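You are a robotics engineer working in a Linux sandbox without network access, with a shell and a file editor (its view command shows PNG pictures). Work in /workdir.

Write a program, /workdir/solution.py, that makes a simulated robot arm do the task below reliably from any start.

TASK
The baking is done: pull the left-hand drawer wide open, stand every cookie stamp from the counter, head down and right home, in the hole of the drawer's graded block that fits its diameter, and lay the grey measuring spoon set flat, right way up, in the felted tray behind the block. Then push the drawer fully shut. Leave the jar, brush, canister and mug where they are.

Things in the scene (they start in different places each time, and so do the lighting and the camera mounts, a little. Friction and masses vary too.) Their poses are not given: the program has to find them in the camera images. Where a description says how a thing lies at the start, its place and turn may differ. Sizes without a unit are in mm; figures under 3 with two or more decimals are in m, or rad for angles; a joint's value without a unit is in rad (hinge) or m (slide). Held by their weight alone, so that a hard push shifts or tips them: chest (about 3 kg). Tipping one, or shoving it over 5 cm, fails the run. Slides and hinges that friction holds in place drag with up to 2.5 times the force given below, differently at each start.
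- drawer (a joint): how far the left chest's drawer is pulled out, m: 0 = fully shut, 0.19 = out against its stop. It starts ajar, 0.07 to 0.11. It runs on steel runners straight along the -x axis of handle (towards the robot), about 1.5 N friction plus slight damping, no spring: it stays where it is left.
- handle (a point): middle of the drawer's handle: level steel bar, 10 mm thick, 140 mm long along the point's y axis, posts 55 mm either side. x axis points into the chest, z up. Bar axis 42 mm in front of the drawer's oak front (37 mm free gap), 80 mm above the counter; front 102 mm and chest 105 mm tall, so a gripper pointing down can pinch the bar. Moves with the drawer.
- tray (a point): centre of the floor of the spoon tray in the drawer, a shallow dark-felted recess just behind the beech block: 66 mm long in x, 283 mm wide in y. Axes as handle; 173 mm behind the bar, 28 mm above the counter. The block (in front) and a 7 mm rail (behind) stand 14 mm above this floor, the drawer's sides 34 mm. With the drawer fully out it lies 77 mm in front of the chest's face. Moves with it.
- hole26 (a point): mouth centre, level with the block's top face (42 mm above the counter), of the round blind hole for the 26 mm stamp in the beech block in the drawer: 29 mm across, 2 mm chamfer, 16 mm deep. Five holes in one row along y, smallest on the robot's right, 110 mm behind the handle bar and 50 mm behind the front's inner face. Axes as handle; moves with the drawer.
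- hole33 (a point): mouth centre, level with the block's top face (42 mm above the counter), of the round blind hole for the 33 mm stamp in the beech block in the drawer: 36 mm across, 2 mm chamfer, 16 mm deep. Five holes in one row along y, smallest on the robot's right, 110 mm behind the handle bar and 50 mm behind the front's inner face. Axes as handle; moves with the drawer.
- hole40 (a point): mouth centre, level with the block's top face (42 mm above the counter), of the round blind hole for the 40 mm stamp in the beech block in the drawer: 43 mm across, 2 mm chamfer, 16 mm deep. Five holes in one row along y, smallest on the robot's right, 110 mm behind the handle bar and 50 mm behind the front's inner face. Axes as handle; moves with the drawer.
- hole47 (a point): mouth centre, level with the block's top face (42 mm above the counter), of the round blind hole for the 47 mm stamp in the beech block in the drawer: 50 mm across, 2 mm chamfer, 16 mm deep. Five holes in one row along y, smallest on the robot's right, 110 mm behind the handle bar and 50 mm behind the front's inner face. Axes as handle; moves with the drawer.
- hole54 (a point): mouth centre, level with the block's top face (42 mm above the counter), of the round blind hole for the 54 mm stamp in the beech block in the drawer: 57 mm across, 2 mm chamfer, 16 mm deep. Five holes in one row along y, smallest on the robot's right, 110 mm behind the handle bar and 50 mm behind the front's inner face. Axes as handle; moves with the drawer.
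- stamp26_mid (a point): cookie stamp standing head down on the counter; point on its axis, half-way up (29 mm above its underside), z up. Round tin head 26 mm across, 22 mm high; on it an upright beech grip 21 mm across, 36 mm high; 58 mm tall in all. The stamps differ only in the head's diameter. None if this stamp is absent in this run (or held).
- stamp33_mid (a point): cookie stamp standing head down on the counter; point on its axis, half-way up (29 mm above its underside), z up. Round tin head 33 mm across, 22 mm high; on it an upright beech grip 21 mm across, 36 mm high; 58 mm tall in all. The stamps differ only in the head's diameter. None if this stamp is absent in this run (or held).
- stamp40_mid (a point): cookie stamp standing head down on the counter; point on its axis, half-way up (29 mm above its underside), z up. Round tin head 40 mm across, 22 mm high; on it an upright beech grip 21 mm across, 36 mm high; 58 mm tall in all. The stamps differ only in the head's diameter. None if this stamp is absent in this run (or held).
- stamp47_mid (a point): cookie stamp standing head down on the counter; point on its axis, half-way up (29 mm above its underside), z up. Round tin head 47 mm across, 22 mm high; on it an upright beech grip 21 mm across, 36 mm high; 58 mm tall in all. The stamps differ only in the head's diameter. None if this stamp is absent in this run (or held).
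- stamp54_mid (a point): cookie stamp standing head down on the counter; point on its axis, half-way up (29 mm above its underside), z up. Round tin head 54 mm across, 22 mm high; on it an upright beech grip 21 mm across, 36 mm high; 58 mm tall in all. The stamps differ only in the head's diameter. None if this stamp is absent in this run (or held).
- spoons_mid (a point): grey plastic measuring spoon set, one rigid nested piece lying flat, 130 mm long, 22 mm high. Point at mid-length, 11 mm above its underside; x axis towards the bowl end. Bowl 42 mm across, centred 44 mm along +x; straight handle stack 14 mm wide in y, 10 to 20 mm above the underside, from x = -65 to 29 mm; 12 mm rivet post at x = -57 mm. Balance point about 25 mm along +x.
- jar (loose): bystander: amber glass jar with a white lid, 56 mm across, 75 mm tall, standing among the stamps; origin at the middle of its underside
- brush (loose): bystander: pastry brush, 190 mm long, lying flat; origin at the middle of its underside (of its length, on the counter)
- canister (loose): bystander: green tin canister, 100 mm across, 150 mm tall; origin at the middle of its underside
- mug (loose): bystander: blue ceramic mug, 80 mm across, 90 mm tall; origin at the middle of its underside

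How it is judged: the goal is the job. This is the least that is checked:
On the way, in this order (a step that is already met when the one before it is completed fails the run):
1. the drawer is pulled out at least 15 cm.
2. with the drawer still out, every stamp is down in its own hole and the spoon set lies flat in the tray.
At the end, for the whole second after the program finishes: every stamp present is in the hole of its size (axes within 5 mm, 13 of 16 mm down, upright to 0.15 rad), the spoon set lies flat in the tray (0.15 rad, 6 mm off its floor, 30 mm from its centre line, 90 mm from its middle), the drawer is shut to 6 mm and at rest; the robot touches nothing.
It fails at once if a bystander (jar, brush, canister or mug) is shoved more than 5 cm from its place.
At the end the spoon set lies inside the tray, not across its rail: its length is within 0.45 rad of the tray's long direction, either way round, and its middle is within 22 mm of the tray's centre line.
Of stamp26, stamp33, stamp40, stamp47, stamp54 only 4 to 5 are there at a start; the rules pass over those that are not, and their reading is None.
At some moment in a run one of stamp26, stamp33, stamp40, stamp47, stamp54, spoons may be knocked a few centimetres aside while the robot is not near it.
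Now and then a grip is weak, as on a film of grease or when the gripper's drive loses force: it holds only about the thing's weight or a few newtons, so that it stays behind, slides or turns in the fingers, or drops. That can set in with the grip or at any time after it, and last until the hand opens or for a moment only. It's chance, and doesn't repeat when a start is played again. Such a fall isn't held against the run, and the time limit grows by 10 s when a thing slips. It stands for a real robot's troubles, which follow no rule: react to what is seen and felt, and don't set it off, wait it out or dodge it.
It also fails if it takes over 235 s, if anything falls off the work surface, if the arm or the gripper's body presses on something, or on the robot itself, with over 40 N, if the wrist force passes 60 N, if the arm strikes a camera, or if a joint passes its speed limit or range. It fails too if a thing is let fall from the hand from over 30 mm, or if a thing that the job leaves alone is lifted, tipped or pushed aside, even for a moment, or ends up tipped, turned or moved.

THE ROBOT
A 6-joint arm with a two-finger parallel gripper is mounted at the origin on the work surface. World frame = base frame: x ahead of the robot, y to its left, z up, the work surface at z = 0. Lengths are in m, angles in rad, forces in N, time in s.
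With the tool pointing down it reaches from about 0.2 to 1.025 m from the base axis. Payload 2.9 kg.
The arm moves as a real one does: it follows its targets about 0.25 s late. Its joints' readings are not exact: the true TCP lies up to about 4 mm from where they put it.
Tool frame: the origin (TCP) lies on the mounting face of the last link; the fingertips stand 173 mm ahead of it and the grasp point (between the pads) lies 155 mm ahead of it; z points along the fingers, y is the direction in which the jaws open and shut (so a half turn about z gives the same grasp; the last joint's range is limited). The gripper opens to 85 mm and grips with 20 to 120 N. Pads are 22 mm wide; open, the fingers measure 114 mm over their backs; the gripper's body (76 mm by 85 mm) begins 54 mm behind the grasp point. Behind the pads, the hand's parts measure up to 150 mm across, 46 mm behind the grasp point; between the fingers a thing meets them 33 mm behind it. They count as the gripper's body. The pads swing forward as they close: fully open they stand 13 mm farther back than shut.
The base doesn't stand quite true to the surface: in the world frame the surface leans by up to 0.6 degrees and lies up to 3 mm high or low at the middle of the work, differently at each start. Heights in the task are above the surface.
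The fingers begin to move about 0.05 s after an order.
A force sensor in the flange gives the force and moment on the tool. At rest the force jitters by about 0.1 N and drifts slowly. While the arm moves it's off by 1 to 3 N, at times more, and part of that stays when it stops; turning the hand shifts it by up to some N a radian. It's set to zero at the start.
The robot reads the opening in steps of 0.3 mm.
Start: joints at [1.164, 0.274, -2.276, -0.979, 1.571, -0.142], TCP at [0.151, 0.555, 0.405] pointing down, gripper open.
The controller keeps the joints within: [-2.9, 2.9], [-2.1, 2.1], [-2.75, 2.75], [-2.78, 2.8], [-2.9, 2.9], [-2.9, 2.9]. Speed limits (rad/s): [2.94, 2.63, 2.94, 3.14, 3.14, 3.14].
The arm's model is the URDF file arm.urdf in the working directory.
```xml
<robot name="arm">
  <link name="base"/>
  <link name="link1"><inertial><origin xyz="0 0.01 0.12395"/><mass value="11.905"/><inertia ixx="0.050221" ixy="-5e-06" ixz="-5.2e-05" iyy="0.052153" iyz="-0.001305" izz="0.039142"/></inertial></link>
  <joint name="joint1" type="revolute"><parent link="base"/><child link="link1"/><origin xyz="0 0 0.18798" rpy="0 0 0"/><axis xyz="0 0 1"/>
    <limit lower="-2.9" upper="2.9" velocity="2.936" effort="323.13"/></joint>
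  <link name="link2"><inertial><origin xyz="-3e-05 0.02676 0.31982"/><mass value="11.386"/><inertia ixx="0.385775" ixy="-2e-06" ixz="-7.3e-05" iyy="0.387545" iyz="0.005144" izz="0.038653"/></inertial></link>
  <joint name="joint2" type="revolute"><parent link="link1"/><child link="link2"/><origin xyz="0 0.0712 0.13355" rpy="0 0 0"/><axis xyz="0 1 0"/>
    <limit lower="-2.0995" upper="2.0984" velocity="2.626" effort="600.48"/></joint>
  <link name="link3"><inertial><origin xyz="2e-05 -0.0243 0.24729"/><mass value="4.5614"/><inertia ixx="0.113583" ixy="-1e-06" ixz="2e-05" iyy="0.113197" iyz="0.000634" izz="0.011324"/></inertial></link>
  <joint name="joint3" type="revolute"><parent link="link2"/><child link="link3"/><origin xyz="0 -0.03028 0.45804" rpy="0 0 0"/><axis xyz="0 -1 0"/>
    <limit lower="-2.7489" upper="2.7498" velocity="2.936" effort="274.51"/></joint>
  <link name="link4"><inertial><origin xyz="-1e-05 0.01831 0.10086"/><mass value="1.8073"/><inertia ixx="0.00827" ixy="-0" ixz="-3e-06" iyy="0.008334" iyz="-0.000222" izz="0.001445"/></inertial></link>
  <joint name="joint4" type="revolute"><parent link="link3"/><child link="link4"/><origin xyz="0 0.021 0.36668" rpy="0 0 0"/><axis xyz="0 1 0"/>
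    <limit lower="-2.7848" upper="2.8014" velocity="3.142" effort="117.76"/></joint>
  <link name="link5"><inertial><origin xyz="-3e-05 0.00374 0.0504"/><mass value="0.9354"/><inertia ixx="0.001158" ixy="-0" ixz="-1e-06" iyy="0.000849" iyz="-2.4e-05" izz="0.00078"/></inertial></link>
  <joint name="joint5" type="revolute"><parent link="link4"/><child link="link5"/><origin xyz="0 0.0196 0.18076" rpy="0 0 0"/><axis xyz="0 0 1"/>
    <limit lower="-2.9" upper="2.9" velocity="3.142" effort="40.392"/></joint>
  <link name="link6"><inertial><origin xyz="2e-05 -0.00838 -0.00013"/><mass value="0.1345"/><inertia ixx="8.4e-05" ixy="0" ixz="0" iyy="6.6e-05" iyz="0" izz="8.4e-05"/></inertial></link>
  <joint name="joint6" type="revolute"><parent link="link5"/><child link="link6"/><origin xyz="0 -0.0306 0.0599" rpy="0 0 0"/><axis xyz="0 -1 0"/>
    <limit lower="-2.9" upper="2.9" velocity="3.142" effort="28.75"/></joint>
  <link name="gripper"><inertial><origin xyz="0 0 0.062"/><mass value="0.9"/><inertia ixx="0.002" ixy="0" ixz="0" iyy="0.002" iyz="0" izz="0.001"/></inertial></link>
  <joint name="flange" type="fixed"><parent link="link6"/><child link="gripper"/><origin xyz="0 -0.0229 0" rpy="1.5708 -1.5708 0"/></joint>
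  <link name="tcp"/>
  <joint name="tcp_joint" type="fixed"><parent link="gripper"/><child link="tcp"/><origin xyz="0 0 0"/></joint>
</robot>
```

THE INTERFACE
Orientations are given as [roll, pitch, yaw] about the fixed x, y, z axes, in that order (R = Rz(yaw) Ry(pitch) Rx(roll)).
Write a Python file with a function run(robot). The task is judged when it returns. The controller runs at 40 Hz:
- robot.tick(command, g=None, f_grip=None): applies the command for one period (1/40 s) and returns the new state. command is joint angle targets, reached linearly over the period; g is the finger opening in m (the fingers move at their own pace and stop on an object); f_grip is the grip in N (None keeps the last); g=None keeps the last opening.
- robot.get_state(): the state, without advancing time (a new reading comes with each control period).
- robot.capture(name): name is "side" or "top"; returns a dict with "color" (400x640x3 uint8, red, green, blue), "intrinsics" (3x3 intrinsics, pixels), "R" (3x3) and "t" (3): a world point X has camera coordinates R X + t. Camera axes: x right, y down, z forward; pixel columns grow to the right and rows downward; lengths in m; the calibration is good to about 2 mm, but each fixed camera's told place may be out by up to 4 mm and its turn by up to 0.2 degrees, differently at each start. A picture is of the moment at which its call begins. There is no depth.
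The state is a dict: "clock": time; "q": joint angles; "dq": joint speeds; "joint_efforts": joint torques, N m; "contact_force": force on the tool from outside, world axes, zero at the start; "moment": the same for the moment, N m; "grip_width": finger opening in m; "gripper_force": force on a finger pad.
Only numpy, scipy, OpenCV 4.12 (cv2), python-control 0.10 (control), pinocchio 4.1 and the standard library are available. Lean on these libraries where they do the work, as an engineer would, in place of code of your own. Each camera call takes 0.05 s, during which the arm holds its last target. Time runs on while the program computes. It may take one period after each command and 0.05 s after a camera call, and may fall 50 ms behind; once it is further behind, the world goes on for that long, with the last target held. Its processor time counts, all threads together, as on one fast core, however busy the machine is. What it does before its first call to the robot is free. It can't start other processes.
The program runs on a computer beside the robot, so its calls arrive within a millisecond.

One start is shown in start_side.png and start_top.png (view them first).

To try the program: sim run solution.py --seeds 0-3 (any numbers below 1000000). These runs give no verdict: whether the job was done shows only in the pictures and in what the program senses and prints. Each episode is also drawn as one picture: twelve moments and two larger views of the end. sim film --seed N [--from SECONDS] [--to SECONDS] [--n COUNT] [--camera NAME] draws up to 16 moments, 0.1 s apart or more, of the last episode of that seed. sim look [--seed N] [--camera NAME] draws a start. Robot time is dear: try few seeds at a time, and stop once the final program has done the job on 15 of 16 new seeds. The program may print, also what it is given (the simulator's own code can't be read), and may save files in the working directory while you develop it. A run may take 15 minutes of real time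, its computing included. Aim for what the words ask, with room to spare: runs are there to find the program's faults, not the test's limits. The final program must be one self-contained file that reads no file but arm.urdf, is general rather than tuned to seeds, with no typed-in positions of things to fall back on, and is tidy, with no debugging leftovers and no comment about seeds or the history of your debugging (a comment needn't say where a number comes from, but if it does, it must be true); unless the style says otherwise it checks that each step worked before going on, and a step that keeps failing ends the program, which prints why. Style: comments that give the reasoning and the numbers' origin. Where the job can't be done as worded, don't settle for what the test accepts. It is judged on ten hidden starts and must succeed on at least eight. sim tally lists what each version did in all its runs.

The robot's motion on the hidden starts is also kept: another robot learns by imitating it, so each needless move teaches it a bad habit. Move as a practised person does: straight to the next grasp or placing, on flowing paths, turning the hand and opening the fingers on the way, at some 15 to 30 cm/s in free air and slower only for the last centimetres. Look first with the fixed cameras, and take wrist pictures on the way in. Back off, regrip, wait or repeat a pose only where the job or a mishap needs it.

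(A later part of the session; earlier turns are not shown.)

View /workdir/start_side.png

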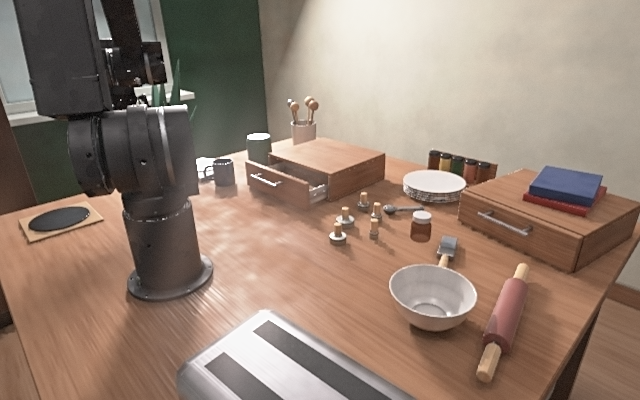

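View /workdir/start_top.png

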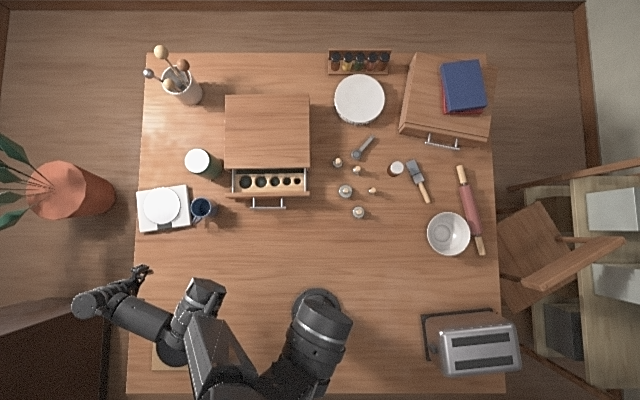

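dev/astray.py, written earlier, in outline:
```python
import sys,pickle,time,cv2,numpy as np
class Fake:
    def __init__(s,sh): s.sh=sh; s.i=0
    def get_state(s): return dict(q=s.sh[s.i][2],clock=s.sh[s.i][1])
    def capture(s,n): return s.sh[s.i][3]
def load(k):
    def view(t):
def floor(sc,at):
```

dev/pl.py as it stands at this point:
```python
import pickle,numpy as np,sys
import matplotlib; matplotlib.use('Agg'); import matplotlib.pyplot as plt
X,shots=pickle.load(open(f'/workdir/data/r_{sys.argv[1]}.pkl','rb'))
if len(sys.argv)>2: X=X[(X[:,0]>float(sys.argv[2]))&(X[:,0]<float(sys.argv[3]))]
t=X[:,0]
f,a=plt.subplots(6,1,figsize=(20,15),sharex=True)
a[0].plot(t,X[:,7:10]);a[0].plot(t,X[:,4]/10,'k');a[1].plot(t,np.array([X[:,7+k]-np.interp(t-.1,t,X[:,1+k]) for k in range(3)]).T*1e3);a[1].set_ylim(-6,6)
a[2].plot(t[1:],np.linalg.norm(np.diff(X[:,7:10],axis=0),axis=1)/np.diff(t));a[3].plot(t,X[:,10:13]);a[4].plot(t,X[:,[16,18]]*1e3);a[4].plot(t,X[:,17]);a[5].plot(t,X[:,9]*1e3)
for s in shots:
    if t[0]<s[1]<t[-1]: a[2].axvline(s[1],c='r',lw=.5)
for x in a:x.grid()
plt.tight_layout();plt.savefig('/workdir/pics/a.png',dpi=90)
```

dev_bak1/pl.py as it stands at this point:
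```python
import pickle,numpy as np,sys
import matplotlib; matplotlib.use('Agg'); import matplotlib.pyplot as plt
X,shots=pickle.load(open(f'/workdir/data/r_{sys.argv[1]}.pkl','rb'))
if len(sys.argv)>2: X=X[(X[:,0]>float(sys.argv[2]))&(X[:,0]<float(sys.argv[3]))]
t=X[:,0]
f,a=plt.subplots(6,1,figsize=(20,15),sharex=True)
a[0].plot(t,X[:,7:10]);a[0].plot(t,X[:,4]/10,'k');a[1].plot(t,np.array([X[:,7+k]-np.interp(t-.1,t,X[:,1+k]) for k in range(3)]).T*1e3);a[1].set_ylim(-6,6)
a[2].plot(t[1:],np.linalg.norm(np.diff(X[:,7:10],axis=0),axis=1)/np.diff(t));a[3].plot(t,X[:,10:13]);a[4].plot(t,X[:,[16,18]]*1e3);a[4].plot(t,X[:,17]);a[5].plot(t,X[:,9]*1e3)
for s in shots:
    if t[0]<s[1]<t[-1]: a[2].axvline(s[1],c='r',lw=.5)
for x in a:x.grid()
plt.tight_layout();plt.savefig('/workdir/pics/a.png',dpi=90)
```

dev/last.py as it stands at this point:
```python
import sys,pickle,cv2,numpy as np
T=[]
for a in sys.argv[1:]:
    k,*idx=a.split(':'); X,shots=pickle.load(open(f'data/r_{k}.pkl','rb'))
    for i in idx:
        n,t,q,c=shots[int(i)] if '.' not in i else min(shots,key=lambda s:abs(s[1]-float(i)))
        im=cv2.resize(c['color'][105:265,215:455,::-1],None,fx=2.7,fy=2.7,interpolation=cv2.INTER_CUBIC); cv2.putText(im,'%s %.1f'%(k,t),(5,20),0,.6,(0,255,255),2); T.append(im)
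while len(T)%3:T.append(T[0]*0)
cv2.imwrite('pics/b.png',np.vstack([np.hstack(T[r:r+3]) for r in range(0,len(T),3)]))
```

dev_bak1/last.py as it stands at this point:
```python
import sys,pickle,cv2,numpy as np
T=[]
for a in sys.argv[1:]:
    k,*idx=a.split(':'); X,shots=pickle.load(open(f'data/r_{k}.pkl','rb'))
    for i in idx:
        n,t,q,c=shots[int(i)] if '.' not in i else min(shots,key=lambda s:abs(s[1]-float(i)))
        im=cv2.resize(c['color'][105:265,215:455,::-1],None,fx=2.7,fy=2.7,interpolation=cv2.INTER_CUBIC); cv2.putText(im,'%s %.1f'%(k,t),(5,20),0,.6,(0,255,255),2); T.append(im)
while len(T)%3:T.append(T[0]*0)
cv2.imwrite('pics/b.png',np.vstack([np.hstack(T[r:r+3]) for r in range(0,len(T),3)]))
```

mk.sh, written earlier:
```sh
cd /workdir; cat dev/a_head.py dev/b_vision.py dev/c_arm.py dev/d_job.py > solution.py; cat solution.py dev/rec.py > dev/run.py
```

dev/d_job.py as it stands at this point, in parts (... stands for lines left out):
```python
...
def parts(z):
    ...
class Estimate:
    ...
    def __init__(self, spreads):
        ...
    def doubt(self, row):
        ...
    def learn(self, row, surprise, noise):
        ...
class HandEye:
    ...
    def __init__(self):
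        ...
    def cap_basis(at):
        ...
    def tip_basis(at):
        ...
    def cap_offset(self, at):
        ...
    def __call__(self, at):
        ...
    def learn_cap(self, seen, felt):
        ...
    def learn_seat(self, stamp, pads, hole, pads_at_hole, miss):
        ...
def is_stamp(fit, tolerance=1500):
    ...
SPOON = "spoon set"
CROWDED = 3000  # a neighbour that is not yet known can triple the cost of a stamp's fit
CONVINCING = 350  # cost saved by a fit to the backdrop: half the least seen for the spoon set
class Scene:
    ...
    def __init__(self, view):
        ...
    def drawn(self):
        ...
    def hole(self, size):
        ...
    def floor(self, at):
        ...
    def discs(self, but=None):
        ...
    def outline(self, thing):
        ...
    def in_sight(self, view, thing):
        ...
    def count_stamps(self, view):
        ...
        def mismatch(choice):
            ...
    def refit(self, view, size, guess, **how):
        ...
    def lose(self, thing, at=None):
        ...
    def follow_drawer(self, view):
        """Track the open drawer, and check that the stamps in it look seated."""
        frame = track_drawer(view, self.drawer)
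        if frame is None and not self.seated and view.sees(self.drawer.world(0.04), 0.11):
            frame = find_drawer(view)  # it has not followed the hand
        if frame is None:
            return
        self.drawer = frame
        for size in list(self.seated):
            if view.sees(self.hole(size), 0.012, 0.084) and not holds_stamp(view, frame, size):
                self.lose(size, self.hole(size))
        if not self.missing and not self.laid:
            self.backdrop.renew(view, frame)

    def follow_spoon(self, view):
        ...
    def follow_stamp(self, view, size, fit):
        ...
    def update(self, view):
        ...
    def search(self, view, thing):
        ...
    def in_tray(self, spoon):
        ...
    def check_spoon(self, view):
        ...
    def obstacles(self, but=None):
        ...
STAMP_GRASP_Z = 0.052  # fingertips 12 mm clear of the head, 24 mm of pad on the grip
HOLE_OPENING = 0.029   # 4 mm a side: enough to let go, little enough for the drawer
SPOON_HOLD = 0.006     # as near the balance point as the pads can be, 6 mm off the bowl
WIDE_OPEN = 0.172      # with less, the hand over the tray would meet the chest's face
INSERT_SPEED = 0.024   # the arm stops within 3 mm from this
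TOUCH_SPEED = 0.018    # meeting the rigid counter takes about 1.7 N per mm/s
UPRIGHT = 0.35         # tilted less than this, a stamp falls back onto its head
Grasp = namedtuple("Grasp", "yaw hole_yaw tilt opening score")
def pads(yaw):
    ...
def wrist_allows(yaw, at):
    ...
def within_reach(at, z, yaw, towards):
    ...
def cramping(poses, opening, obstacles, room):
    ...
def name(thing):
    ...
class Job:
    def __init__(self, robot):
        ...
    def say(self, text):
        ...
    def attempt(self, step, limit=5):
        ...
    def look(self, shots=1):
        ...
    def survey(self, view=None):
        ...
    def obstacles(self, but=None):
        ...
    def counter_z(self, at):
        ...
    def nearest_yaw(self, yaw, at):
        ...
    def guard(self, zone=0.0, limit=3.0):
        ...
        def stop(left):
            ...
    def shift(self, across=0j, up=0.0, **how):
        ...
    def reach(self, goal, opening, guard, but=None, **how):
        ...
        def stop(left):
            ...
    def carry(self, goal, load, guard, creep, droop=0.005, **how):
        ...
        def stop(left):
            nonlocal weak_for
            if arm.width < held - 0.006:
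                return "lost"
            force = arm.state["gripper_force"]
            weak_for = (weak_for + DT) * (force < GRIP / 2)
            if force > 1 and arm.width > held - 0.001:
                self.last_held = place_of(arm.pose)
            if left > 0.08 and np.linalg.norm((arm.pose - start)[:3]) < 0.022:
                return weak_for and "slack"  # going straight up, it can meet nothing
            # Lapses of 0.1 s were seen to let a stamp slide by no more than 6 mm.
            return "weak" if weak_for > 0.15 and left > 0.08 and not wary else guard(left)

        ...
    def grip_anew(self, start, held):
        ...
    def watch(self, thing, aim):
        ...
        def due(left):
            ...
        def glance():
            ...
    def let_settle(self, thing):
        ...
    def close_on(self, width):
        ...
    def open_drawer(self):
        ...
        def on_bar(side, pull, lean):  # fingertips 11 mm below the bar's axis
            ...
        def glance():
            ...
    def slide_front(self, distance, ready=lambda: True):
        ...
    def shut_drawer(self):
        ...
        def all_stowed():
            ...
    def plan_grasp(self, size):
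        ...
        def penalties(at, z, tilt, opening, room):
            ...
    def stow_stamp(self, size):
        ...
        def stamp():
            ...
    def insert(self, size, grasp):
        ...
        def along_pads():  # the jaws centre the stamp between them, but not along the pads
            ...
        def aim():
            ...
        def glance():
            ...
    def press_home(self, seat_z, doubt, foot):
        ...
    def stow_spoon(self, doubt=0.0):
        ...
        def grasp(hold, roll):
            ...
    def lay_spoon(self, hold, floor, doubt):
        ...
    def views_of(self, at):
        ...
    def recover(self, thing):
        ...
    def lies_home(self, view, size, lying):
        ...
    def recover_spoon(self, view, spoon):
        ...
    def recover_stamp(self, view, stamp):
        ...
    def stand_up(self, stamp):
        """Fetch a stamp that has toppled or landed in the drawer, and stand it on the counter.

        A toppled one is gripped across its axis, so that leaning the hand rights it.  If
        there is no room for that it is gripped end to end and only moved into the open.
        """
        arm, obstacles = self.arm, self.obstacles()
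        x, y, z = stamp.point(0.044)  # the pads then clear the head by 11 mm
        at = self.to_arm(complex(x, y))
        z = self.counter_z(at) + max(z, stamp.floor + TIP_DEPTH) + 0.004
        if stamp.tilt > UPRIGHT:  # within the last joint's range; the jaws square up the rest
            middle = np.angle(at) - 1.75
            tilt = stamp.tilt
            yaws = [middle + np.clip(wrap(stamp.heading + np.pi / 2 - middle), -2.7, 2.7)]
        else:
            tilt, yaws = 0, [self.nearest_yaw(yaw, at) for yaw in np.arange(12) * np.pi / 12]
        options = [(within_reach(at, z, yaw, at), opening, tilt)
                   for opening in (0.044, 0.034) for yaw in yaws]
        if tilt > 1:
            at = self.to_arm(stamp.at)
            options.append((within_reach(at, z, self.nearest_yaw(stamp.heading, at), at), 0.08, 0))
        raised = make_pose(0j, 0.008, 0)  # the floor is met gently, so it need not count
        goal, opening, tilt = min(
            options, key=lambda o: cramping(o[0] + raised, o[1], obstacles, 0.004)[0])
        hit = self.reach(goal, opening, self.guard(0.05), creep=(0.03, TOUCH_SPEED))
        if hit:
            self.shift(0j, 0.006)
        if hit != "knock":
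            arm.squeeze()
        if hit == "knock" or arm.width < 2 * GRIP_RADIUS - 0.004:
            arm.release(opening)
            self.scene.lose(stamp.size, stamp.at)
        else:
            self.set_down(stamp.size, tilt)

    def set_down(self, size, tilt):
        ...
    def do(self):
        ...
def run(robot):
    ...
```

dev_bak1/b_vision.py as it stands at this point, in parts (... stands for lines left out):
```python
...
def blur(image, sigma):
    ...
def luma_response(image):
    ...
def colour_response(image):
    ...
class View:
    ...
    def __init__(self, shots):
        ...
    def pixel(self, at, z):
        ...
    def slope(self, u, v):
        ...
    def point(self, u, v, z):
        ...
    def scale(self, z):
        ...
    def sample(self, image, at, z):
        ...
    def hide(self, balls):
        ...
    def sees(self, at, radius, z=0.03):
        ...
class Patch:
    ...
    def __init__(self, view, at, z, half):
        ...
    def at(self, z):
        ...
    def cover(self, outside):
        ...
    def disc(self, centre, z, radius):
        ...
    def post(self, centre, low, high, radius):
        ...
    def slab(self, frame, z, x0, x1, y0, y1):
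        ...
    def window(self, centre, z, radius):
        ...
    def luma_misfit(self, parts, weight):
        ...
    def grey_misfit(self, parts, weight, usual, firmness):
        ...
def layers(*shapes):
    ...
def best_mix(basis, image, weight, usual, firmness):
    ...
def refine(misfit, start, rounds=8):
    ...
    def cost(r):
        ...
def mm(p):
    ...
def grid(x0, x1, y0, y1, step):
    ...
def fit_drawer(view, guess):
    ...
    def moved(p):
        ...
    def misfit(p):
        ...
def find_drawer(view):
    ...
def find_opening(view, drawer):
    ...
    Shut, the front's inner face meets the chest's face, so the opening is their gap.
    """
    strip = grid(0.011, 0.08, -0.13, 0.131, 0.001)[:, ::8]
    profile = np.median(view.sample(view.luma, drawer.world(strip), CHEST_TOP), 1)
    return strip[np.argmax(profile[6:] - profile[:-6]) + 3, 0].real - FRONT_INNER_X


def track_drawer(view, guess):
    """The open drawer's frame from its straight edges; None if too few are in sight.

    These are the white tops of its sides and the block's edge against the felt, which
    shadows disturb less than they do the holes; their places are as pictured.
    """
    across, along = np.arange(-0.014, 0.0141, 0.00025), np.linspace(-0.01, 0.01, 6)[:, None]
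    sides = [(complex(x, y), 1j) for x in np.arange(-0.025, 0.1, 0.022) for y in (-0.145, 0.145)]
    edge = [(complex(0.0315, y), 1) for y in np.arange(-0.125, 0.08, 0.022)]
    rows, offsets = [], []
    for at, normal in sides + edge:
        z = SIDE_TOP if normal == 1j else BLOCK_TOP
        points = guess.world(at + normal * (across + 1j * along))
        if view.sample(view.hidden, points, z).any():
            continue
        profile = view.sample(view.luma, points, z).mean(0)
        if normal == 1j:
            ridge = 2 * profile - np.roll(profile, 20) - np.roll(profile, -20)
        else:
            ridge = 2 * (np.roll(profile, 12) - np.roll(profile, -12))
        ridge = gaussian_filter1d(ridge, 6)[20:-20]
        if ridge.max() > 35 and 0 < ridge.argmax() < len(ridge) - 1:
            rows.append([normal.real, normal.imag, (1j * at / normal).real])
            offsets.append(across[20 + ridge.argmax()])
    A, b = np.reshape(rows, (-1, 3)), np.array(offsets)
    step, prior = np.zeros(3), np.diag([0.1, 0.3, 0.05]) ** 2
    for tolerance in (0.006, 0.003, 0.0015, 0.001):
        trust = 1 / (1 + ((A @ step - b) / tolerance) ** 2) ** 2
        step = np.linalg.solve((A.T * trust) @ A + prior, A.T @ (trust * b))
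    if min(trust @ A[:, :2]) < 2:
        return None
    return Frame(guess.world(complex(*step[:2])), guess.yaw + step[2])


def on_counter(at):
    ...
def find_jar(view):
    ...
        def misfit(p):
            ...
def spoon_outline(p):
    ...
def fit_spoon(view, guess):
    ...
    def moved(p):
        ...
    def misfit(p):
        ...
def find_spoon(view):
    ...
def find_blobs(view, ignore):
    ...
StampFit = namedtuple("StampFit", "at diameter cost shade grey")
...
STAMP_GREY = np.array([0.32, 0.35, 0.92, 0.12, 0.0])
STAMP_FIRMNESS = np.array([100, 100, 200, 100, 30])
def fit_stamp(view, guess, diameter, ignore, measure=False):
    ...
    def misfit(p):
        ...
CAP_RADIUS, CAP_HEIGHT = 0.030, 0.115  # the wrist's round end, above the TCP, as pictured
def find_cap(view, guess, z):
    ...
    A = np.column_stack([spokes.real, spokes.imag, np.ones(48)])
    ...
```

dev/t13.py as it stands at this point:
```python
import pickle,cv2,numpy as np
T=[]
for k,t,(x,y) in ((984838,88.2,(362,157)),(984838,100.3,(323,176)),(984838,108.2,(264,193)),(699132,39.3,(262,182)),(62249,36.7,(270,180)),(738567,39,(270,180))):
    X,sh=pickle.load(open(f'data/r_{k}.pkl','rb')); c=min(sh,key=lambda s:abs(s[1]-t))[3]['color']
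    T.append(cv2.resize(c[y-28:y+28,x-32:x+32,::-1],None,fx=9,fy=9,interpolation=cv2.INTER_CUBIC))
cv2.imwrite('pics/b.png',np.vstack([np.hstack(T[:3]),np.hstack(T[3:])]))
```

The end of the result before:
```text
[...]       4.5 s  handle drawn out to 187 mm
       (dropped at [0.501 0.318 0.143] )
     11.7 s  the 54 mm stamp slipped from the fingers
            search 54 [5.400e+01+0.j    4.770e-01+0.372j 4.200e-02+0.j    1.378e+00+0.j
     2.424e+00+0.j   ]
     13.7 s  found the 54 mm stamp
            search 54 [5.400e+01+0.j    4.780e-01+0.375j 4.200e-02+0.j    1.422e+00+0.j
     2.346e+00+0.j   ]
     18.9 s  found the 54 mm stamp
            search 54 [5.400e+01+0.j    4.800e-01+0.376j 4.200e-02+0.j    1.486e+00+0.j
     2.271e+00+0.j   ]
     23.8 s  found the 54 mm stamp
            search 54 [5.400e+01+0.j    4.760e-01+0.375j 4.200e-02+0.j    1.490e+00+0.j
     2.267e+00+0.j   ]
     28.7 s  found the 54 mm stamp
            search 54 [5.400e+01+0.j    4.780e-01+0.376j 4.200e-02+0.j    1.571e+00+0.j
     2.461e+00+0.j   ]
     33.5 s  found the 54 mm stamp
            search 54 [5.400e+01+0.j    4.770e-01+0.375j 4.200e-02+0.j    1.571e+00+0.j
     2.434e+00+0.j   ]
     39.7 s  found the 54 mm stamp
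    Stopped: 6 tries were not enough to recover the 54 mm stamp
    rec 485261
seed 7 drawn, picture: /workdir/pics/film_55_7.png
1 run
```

```bash
cd /workdir && cat > dev/t21.py <<'EOF'
from astray import *
J,view=load(485261); sc=J.scene; sc.drawer=Frame(sc.shut.world(-.186),sc.shut.yaw)
for i in (5,6,7): sc.update(view(i))
sc.lose(54); sc.missing[54]=.5+.33j; v=view(18.9); v.rgb=J.robot.capture(0)['color']; r=sc.search(v,54); del sc.missing[54]
P=[r.point(x) for x in (0,.058,.044)]; show(v,r.at,[(complex(*p[:2]),p[2]) for p in P],''); cv2.imwrite('pics/b.png',T[0])
O=sc.obstacles()
for al,yaw,op in ((.044,np.pi/2,.044),(.044,np.pi/2,.034),(.036,np.pi/2,.034),(.029,0,.08),(.011,np.pi/2,.07)):
    x,y,z=r.point(al); print(al,op,round(z,3),[round(1e3*clearance(make_pose(complex(x,y),z+.004+dz,r.heading+yaw),hand_balls(op),O)[0],1) for dz in (0,.008,.016)])
EOF
OMP_NUM_THREADS=1 python3 dev/t21.py; python3 dev/pl.py 485261 11 30
```

View /workdir/pics/b.png

View /workdir/pics/a.png

```text
  0.0 s  stamps on the counter: [26, 33, 40, 47, 54]
0.044 0.044 0.071 [np.float64(-12.0), np.float64(-12.0), np.float64(-9.0)]
0.044 0.034 0.071 [np.float64(-12.0), np.float64(-12.0), np.float64(-9.0)]
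0.036 0.034 0.07 [np.float64(-10.5), np.float64(-10.5), np.float64(-5.6)]
0.029 0.08 0.07 [np.float64(-12.0), np.float64(-12.0), np.float64(-9.0)]
0.011 0.07 0.069 [np.float64(-6.7), np.float64(-4.3), np.float64(-2.6)]
```

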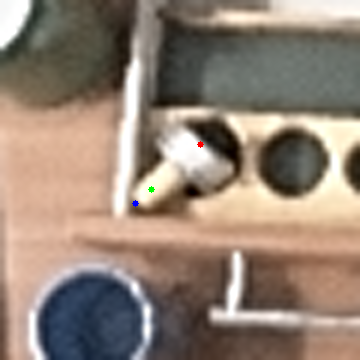

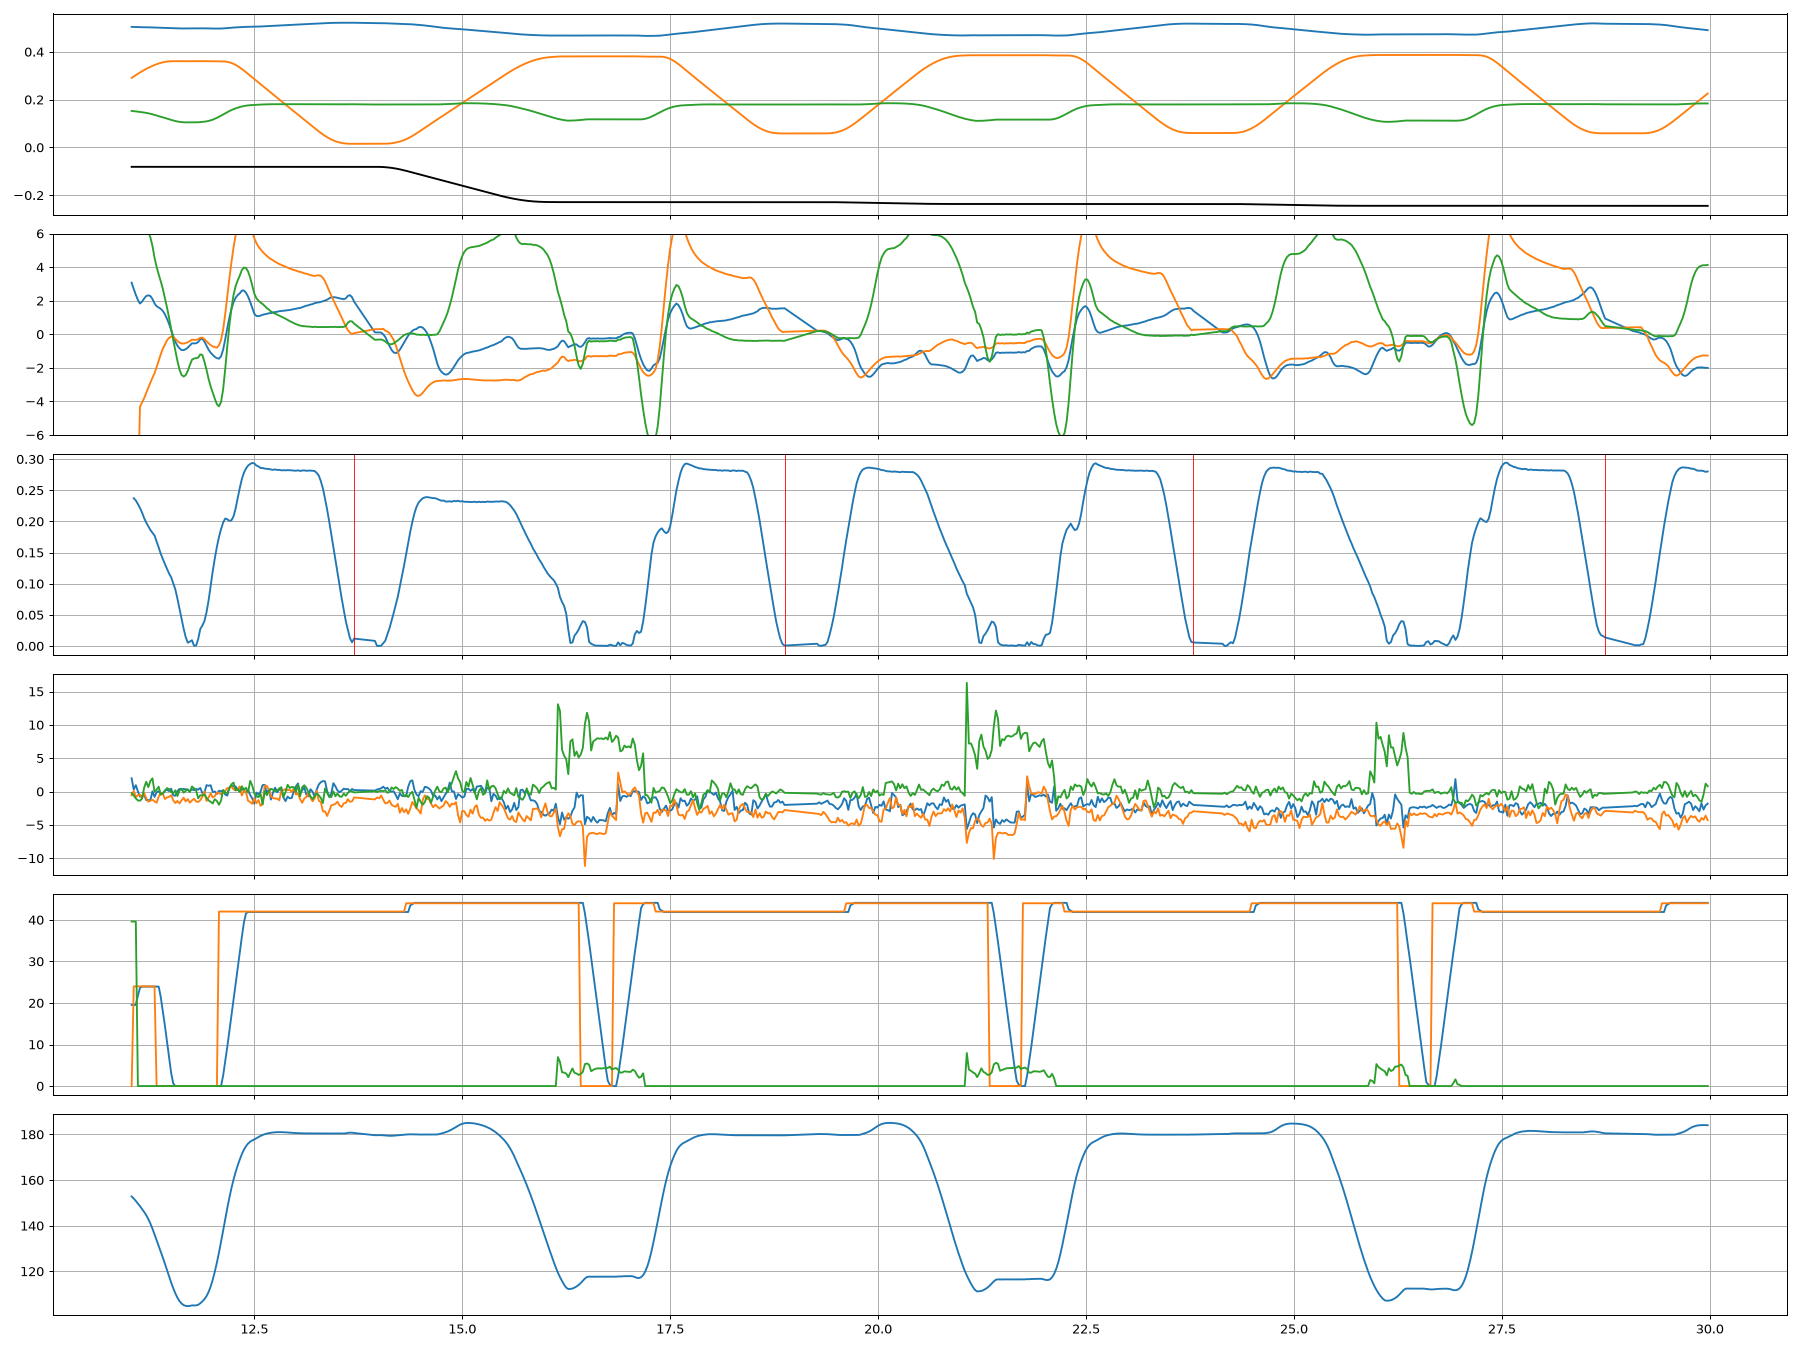

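```bash
cd /workdir && python3 - <<'EOF'
def R(a,b):
    global s
    assert a in s,a
    s=s.replace(a,b)
p='dev/d_job.py'; s=open(p).read()
R('''        there is no room for that it is gripped end to end and only moved into the open.
''','''        there is no room for that it is gripped end to end, or by its head, and only
        moved into the open.
''')
R('''            at = self.to_arm(stamp.at)
            options.append((within_reach(at, z, self.nearest_yaw(stamp.heading, at), at), 0.08, 0))
''','''            for along, across, width in ((STAMP_TOP, 0, STAMP_TOP), (HEAD_TOP, 1, stamp.size / 1e3)):
                at = self.to_arm(complex(*stamp.point(along / 2)[:2]))
                yaw = self.nearest_yaw(stamp.heading + across * np.pi / 2, at)
                options.append((within_reach(at, z, yaw, at), width + 0.016, 0))
''')
R('''            for along, across, width in ((STAMP_TOP, 0, STAMP_TOP), (HEAD_TOP, 1, stamp.size / 1e3)):
                at = self.to_arm(complex(*stamp.point(along / 2)[:2]))
                yaw = self.nearest_yaw(stamp.heading + across * np.pi / 2, at)
''','''            for along, angle, width in ((STAMP_TOP / 2, 0, STAMP_TOP),
                                        (HEAD_TOP / 2, np.pi / 2, stamp.size / 1e3)):
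                at = self.to_arm(complex(*stamp.point(along)[:2]))
                yaw = self.nearest_yaw(stamp.heading + angle, at)
''')
open(p,'w').write(s)
EOF
sh dev/mk.sh; (cat dev/run.py dev/drop.py; echo "_DROPS=[.93,None,.8,None,None,.55]") > dev/run2.py; sim run dev/run2.py --seeds 7
```

```text
seed 7: ran (74.12 s, 2.39 s of it while the program computed)
  peaks (forces smoothed over 0.04 s; joint_speed as a share of its limit): {'wrist_N': 18.23, 'joint_speed': 0.66}
  printed:
      0.0 s  stamps on the counter: [26, 33, 40, 47, 54]
      4.5 s  handle drawn out to 187 mm
       (dropped at [0.501 0.318 0.143] )
     11.7 s  the 54 mm stamp slipped from the fingers
            search 54 [5.400e+01+0.j    4.920e-01+0.372j 4.200e-02+0.j    1.317e+00+0.j
     1.725e+00+0.j   ]
     13.7 s  found the 54 mm stamp
            search 54 [54.   +0.j     0.579+0.035j  0.   +0.j     1.491+0.j     1.877+0.j   ]
     23.4 s  found the 54 mm stamp
     33.9 s  moved: 40 mm stamp
            search 54 [54.   +0.j     0.563+0.021j  0.   +0.j     0.   +0.j    -1.748+0.j   ]
     33.9 s  found the 54 mm stamp
     37.5 s  the grip has gone weak
     48.9 s  the 54 mm stamp does not go in
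            search 54 [54.   +0.j     0.54 +0.001j  0.   +0.j     0.   +0.j    -1.702+0.j   ]
     54.5 s  found the 54 mm stamp
       (dropped at [0.506 0.296 0.138] )
     59.3 s  the 54 mm stamp slipped from the fingers
            search 54 [5.400e+01+0.j    4.960e-01+0.141j 4.200e-02+0.j    1.571e+00+0.j
     3.095e+00+0.j   ]
     61.4 s  found the 54 mm stamp
            search 54 [ 5.400e+01+0.j     5.470e-01+0.433j  2.800e-02+0.j     1.335e+00+0.j
     -2.925e+00+0.j   ]
     67.3 s  found the 54 mm stamp
    Stopped: 6 tries were not enough to recover the 54 mm stamp
    rec 485261
seed 7 drawn, picture: /workdir/pics/film_56_7.png
1 run
```

```bash
cd /workdir && python3 dev/last.py 485261:5:13.7:23.4:33.9:36.8:54.5:61.4:67.3; python3 dev/pl.py 485261 13 50; cat > dev/t22.py <<'EOF'
from astray import *
X,sh=pickle.load(open('data/r_485261.pkl','rb')); J,view=load(485261); sc=J.scene; sc.drawer=Frame(sc.shut.world(-.186),sc.shut.yaw)
for i in range(5,len(sh)):
    v=view(i); f=track_drawer(v,sc.drawer); sc.drawer=f or sc.drawer; print(round(sh[i][1],1),f and (np.round(f.at*1e3,1),round(f.yaw,3)))
EOF
OMP_NUM_THREADS=1 python3 dev/t22.py
```

View /workdir/pics/b.png

View /workdir/pics/a.png

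```text
  0.0 s  stamps on the counter: [26, 33, 40, 47, 54]
4.5 (np.complex128(493+260.8j), np.float64(-0.032))
6.7 (np.complex128(492.7+261.2j), np.float64(-0.03))
7.9 (np.complex128(492.8+261.1j), np.float64(-0.031))
10.9 None
13.7 (np.complex128(492.6+262.2j), np.float64(-0.029))
13.7 (np.complex128(492.6+262.2j), np.float64(-0.029))
23.4 None
23.4 None
33.9 None
33.9 None
35.3 None
36.5 None
38.5 None
54.5 None
54.5 None
55.7 None
56.9 None
58.6 None
61.4 None
61.4 None
67.3 None
67.3 None
```

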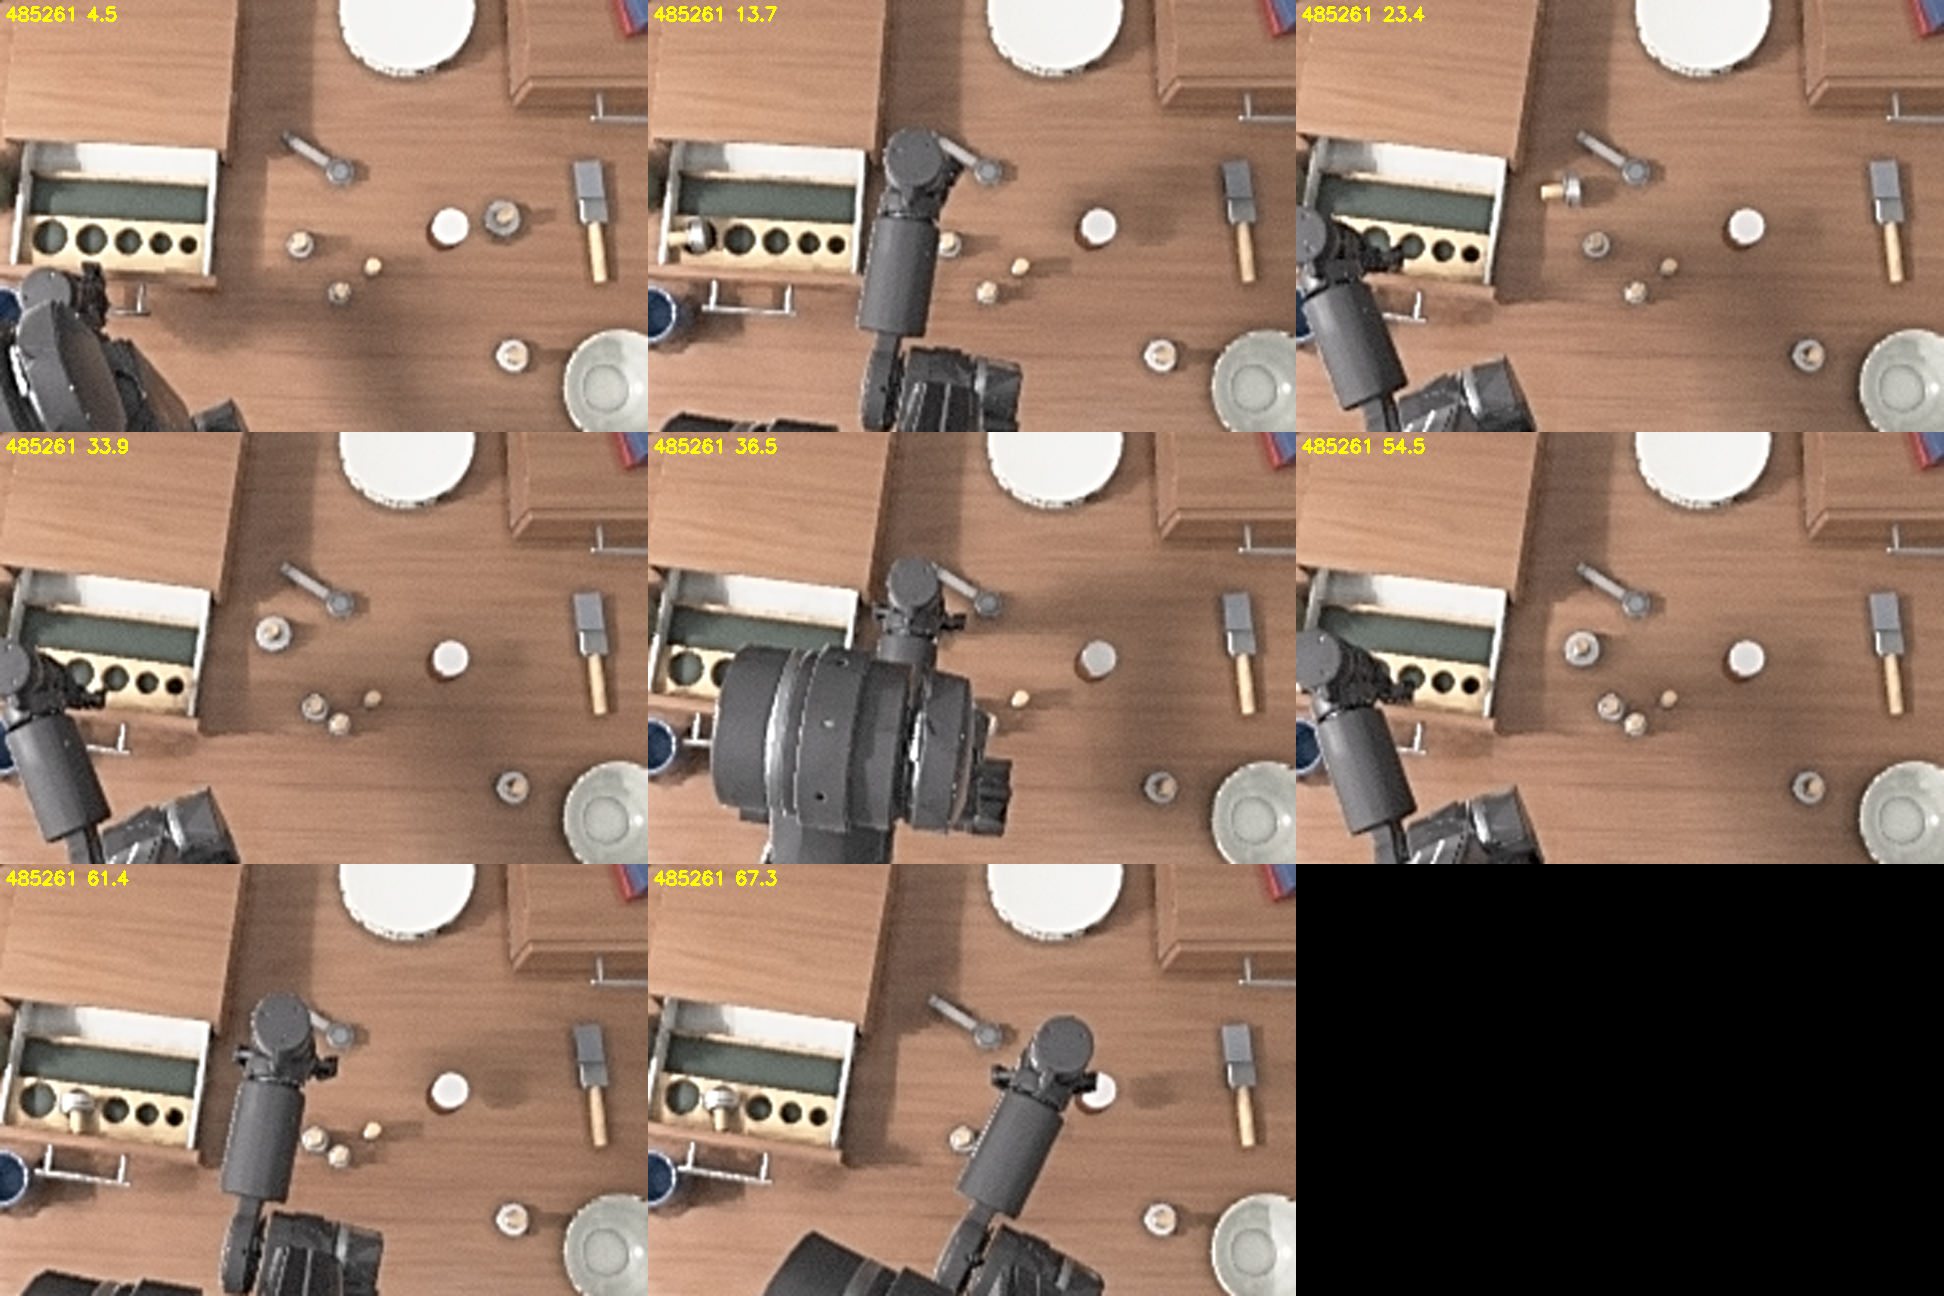

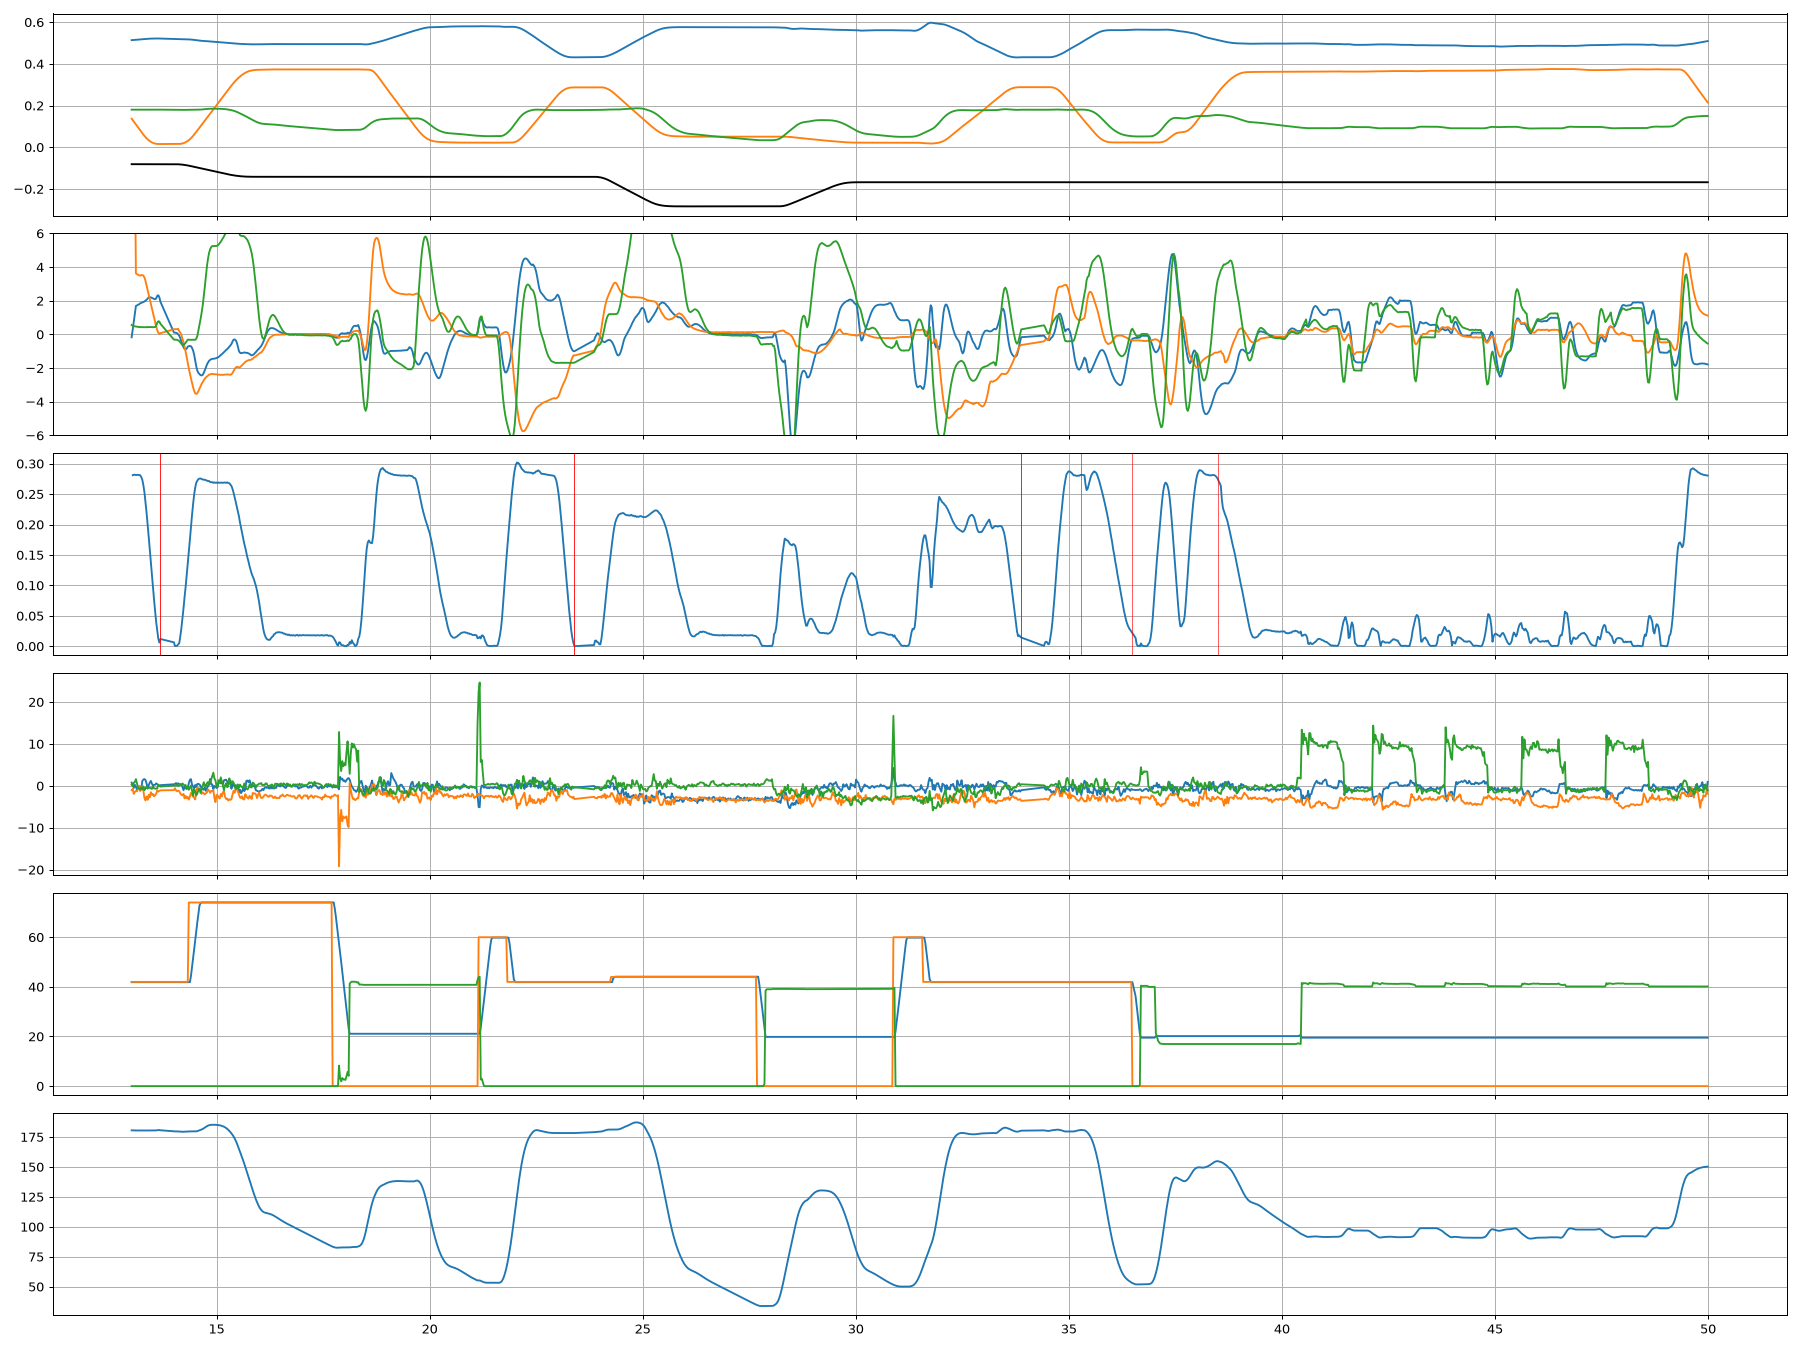

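```bash
cd /workdir && python3 - <<'EOF'
def R(a,b):
    global s
    assert a in s,a
    s=s.replace(a,b)
p='dev/b_vision.py'; s=open(p).read()
R("def track_drawer(view, guess):","def track_drawer(view, guess, support=2):")
R('''"""The open drawer's frame from its straight edges; None if too few are in sight.''','''"""The open drawer's frame from its straight edges; None if under `support` agree.''')
R("if min(trust @ A[:, :2]) < 2:","if min(trust @ A[:, :2]) < support:")
open(p,'w').write(s)
p='dev/d_job.py'; s=open(p).read()
R('''        frame = track_drawer(view, self.drawer)
        if frame is None and not''','''        frame = track_drawer(view, self.drawer)
        for shove in 0.014 * turn(np.arange(6) * np.pi / 3):
            if frame is None:  # the chest may have been bumped, but that needs more evidence
                rough = track_drawer(view, Frame(self.drawer.world(shove), self.drawer.yaw))
                frame = rough and track_drawer(view, rough, support=4)
        if frame is None and not''')
R("(force < GRIP / 2)","(force < 0.7 * GRIP)")
open(p,'w').write(s)
EOF
sh dev/mk.sh; cat > dev/t22.py <<'EOF'
from astray import *
for k in (485261,1655,738567,62249,699132,984838,646489,897454,713340,798363,851361):
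    X,sh=pickle.load(open(f'data/r_{k}.pkl','rb')); J,view=load(k); sc=J.scene; sc.drawer=Frame(sc.shut.world(-.186),sc.shut.yaw); d0=sc.drawer; out=[]; tm=0
    for i in range(5,len(sh)):
        v=view(i); f=track_drawer(v,sc.drawer); was=sc.drawer; t0=time.process_time(); sc.follow_drawer(v); tm=max(tm,time.process_time()-t0)
        p=d0.local(sc.drawer.at)*1e3; out.append('-' if sc.drawer is was else ('' if f else '!')+'%.0f,%.0f'%(p.real,p.imag))
    print(k,'%.3f'%tm,' '.join(out))
EOF
OMP_NUM_THREADS=1 python3 dev/t22.py | grep -v "stamps on"
```

```text
485261 0.088 2,-2 2,-2 2,-2 - 2,-1 2,-1 - - - !-6,18 -4,18 - - -5,18 -5,18 -4,18 -3,18 - -4,18 -4,18 -1,25 -1,25
1655 0.071 -0,-1 -5,-1 -4,-1 -5,-0 -5,-0 -4,-1 -4,-1 -3,-1 -3,-1 -4,-1 -4,-1 - -6,-1 -5,-1 -5,-1 -5,-1 - -5,-1 -5,-1 -5,-1 -5,-1 -5,-1 -4,-1 -0,-1
738567 0.063 1,-0 0,-2 -0,-2 - 0,-0 0,-0 -0,-0 - - 1,-1 1,-0 1,-1 1,0 1,0 1,-1 1,-1 1,-2 - 2,-1 2,-1 2,-1 2,-1 2,-2 2,-2 4,-1
62249 0.033 -3,-0 -3,0 -3,0 -3,0 -3,-0 -3,-1 -3,-1 -3,-1 - -3,-1 -3,-1 -3,-1 - -2,-1 -2,-1 -2,-1 - -2,-1 -2,-1 -1,-1
699132 0.054 -0,-2 0,-3 - -2,-2 -0,-2 -0,-2 -0,-2 - -1,-2 1,-3 0,-3 1,-3 - 1,-2 1,-2 1,-3 - 1,-3 2,-3 2,-2
984838 0.029 1,-0 -2,-0 -2,-0 -2,-0 -1,-0 -1,-0 -1,-0 - -1,-0 -2,-0 -2,-0 -2,-0 -2,-0 -1,0 -1,0 -2,-0 - - -1,-0 -1,-0 -1,-0 -1,-0 -1,-0 -1,-0 -1,-0 -1,-0 -1,-0 -1,-0 -0,-0 -0,-0 -0,-0 -0,-0 -0,-0 -0,-0 - -0,-0 1,-0 1,-0 1,-0 1,-0 1,-0 2,-0 2,0 1,-0 1,-0 1,-0 - 0,-0 0,-0 0,-0 0,-0 - - 2,-0
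646489 0.031 -2,-1 -3,-0 -3,-0 - -4,0 -3,-0 -3,-0 - - - -2,-1 -2,-1 -2,-1 -2,-0 -2,-1 -2,-1 - -1,-1 -1,-1 -0,-1
897454 0.059 3,-1 3,-1 3,-1 3,-1 3,-3 3,-2 3,-2 - 3,-2 3,-2 3,-2 4,-2 - 4,-2 4,-2 4,-2 4,-2 5,-2 5,-2 5,-2
713340 0.041 !21,-1 - - - - !-0,-1 0,-1 0,-1 0,-2 - 0,-2 1,-1 0,-2 - 1,-2 1,-1 1,-2 - 1,-2 1,-2 1,-2
798363 0.042 0,-2 0,-2 1,-2 -1,-2 1,-1 1,-2 1,-2 - 1,-1 2,-2 2,-2 2,-2 2,-2 2,-2 2,-2 2,-2 - 2,-2 3,-1 2,-2 2,-2 3,-2 3,-1 3,-2
851361 0.050 2,-1 2,-1 2,-1 - 3,-1 3,-1 3,-1 3,-1 3,-1 3,-1 3,-1 3,-1 3,-1 3,-1 3,-1 3,-1 3,-1 3,-1 3,-1 3,-1 3,-1 3,-1 3,-1 3,-1 2,-1 2,-1 2,-1 2,-1 - 2,-1 2,-1 2,-1 3,-1 3,-1 3,-1 2,-1 3,-1 3,-1 3,-1 3,-1 3,-1 4,-1 4,-1 4,-1 5,-1 5,-1 5,-1 5,-1 5,-1 5,-1 5,-1
```

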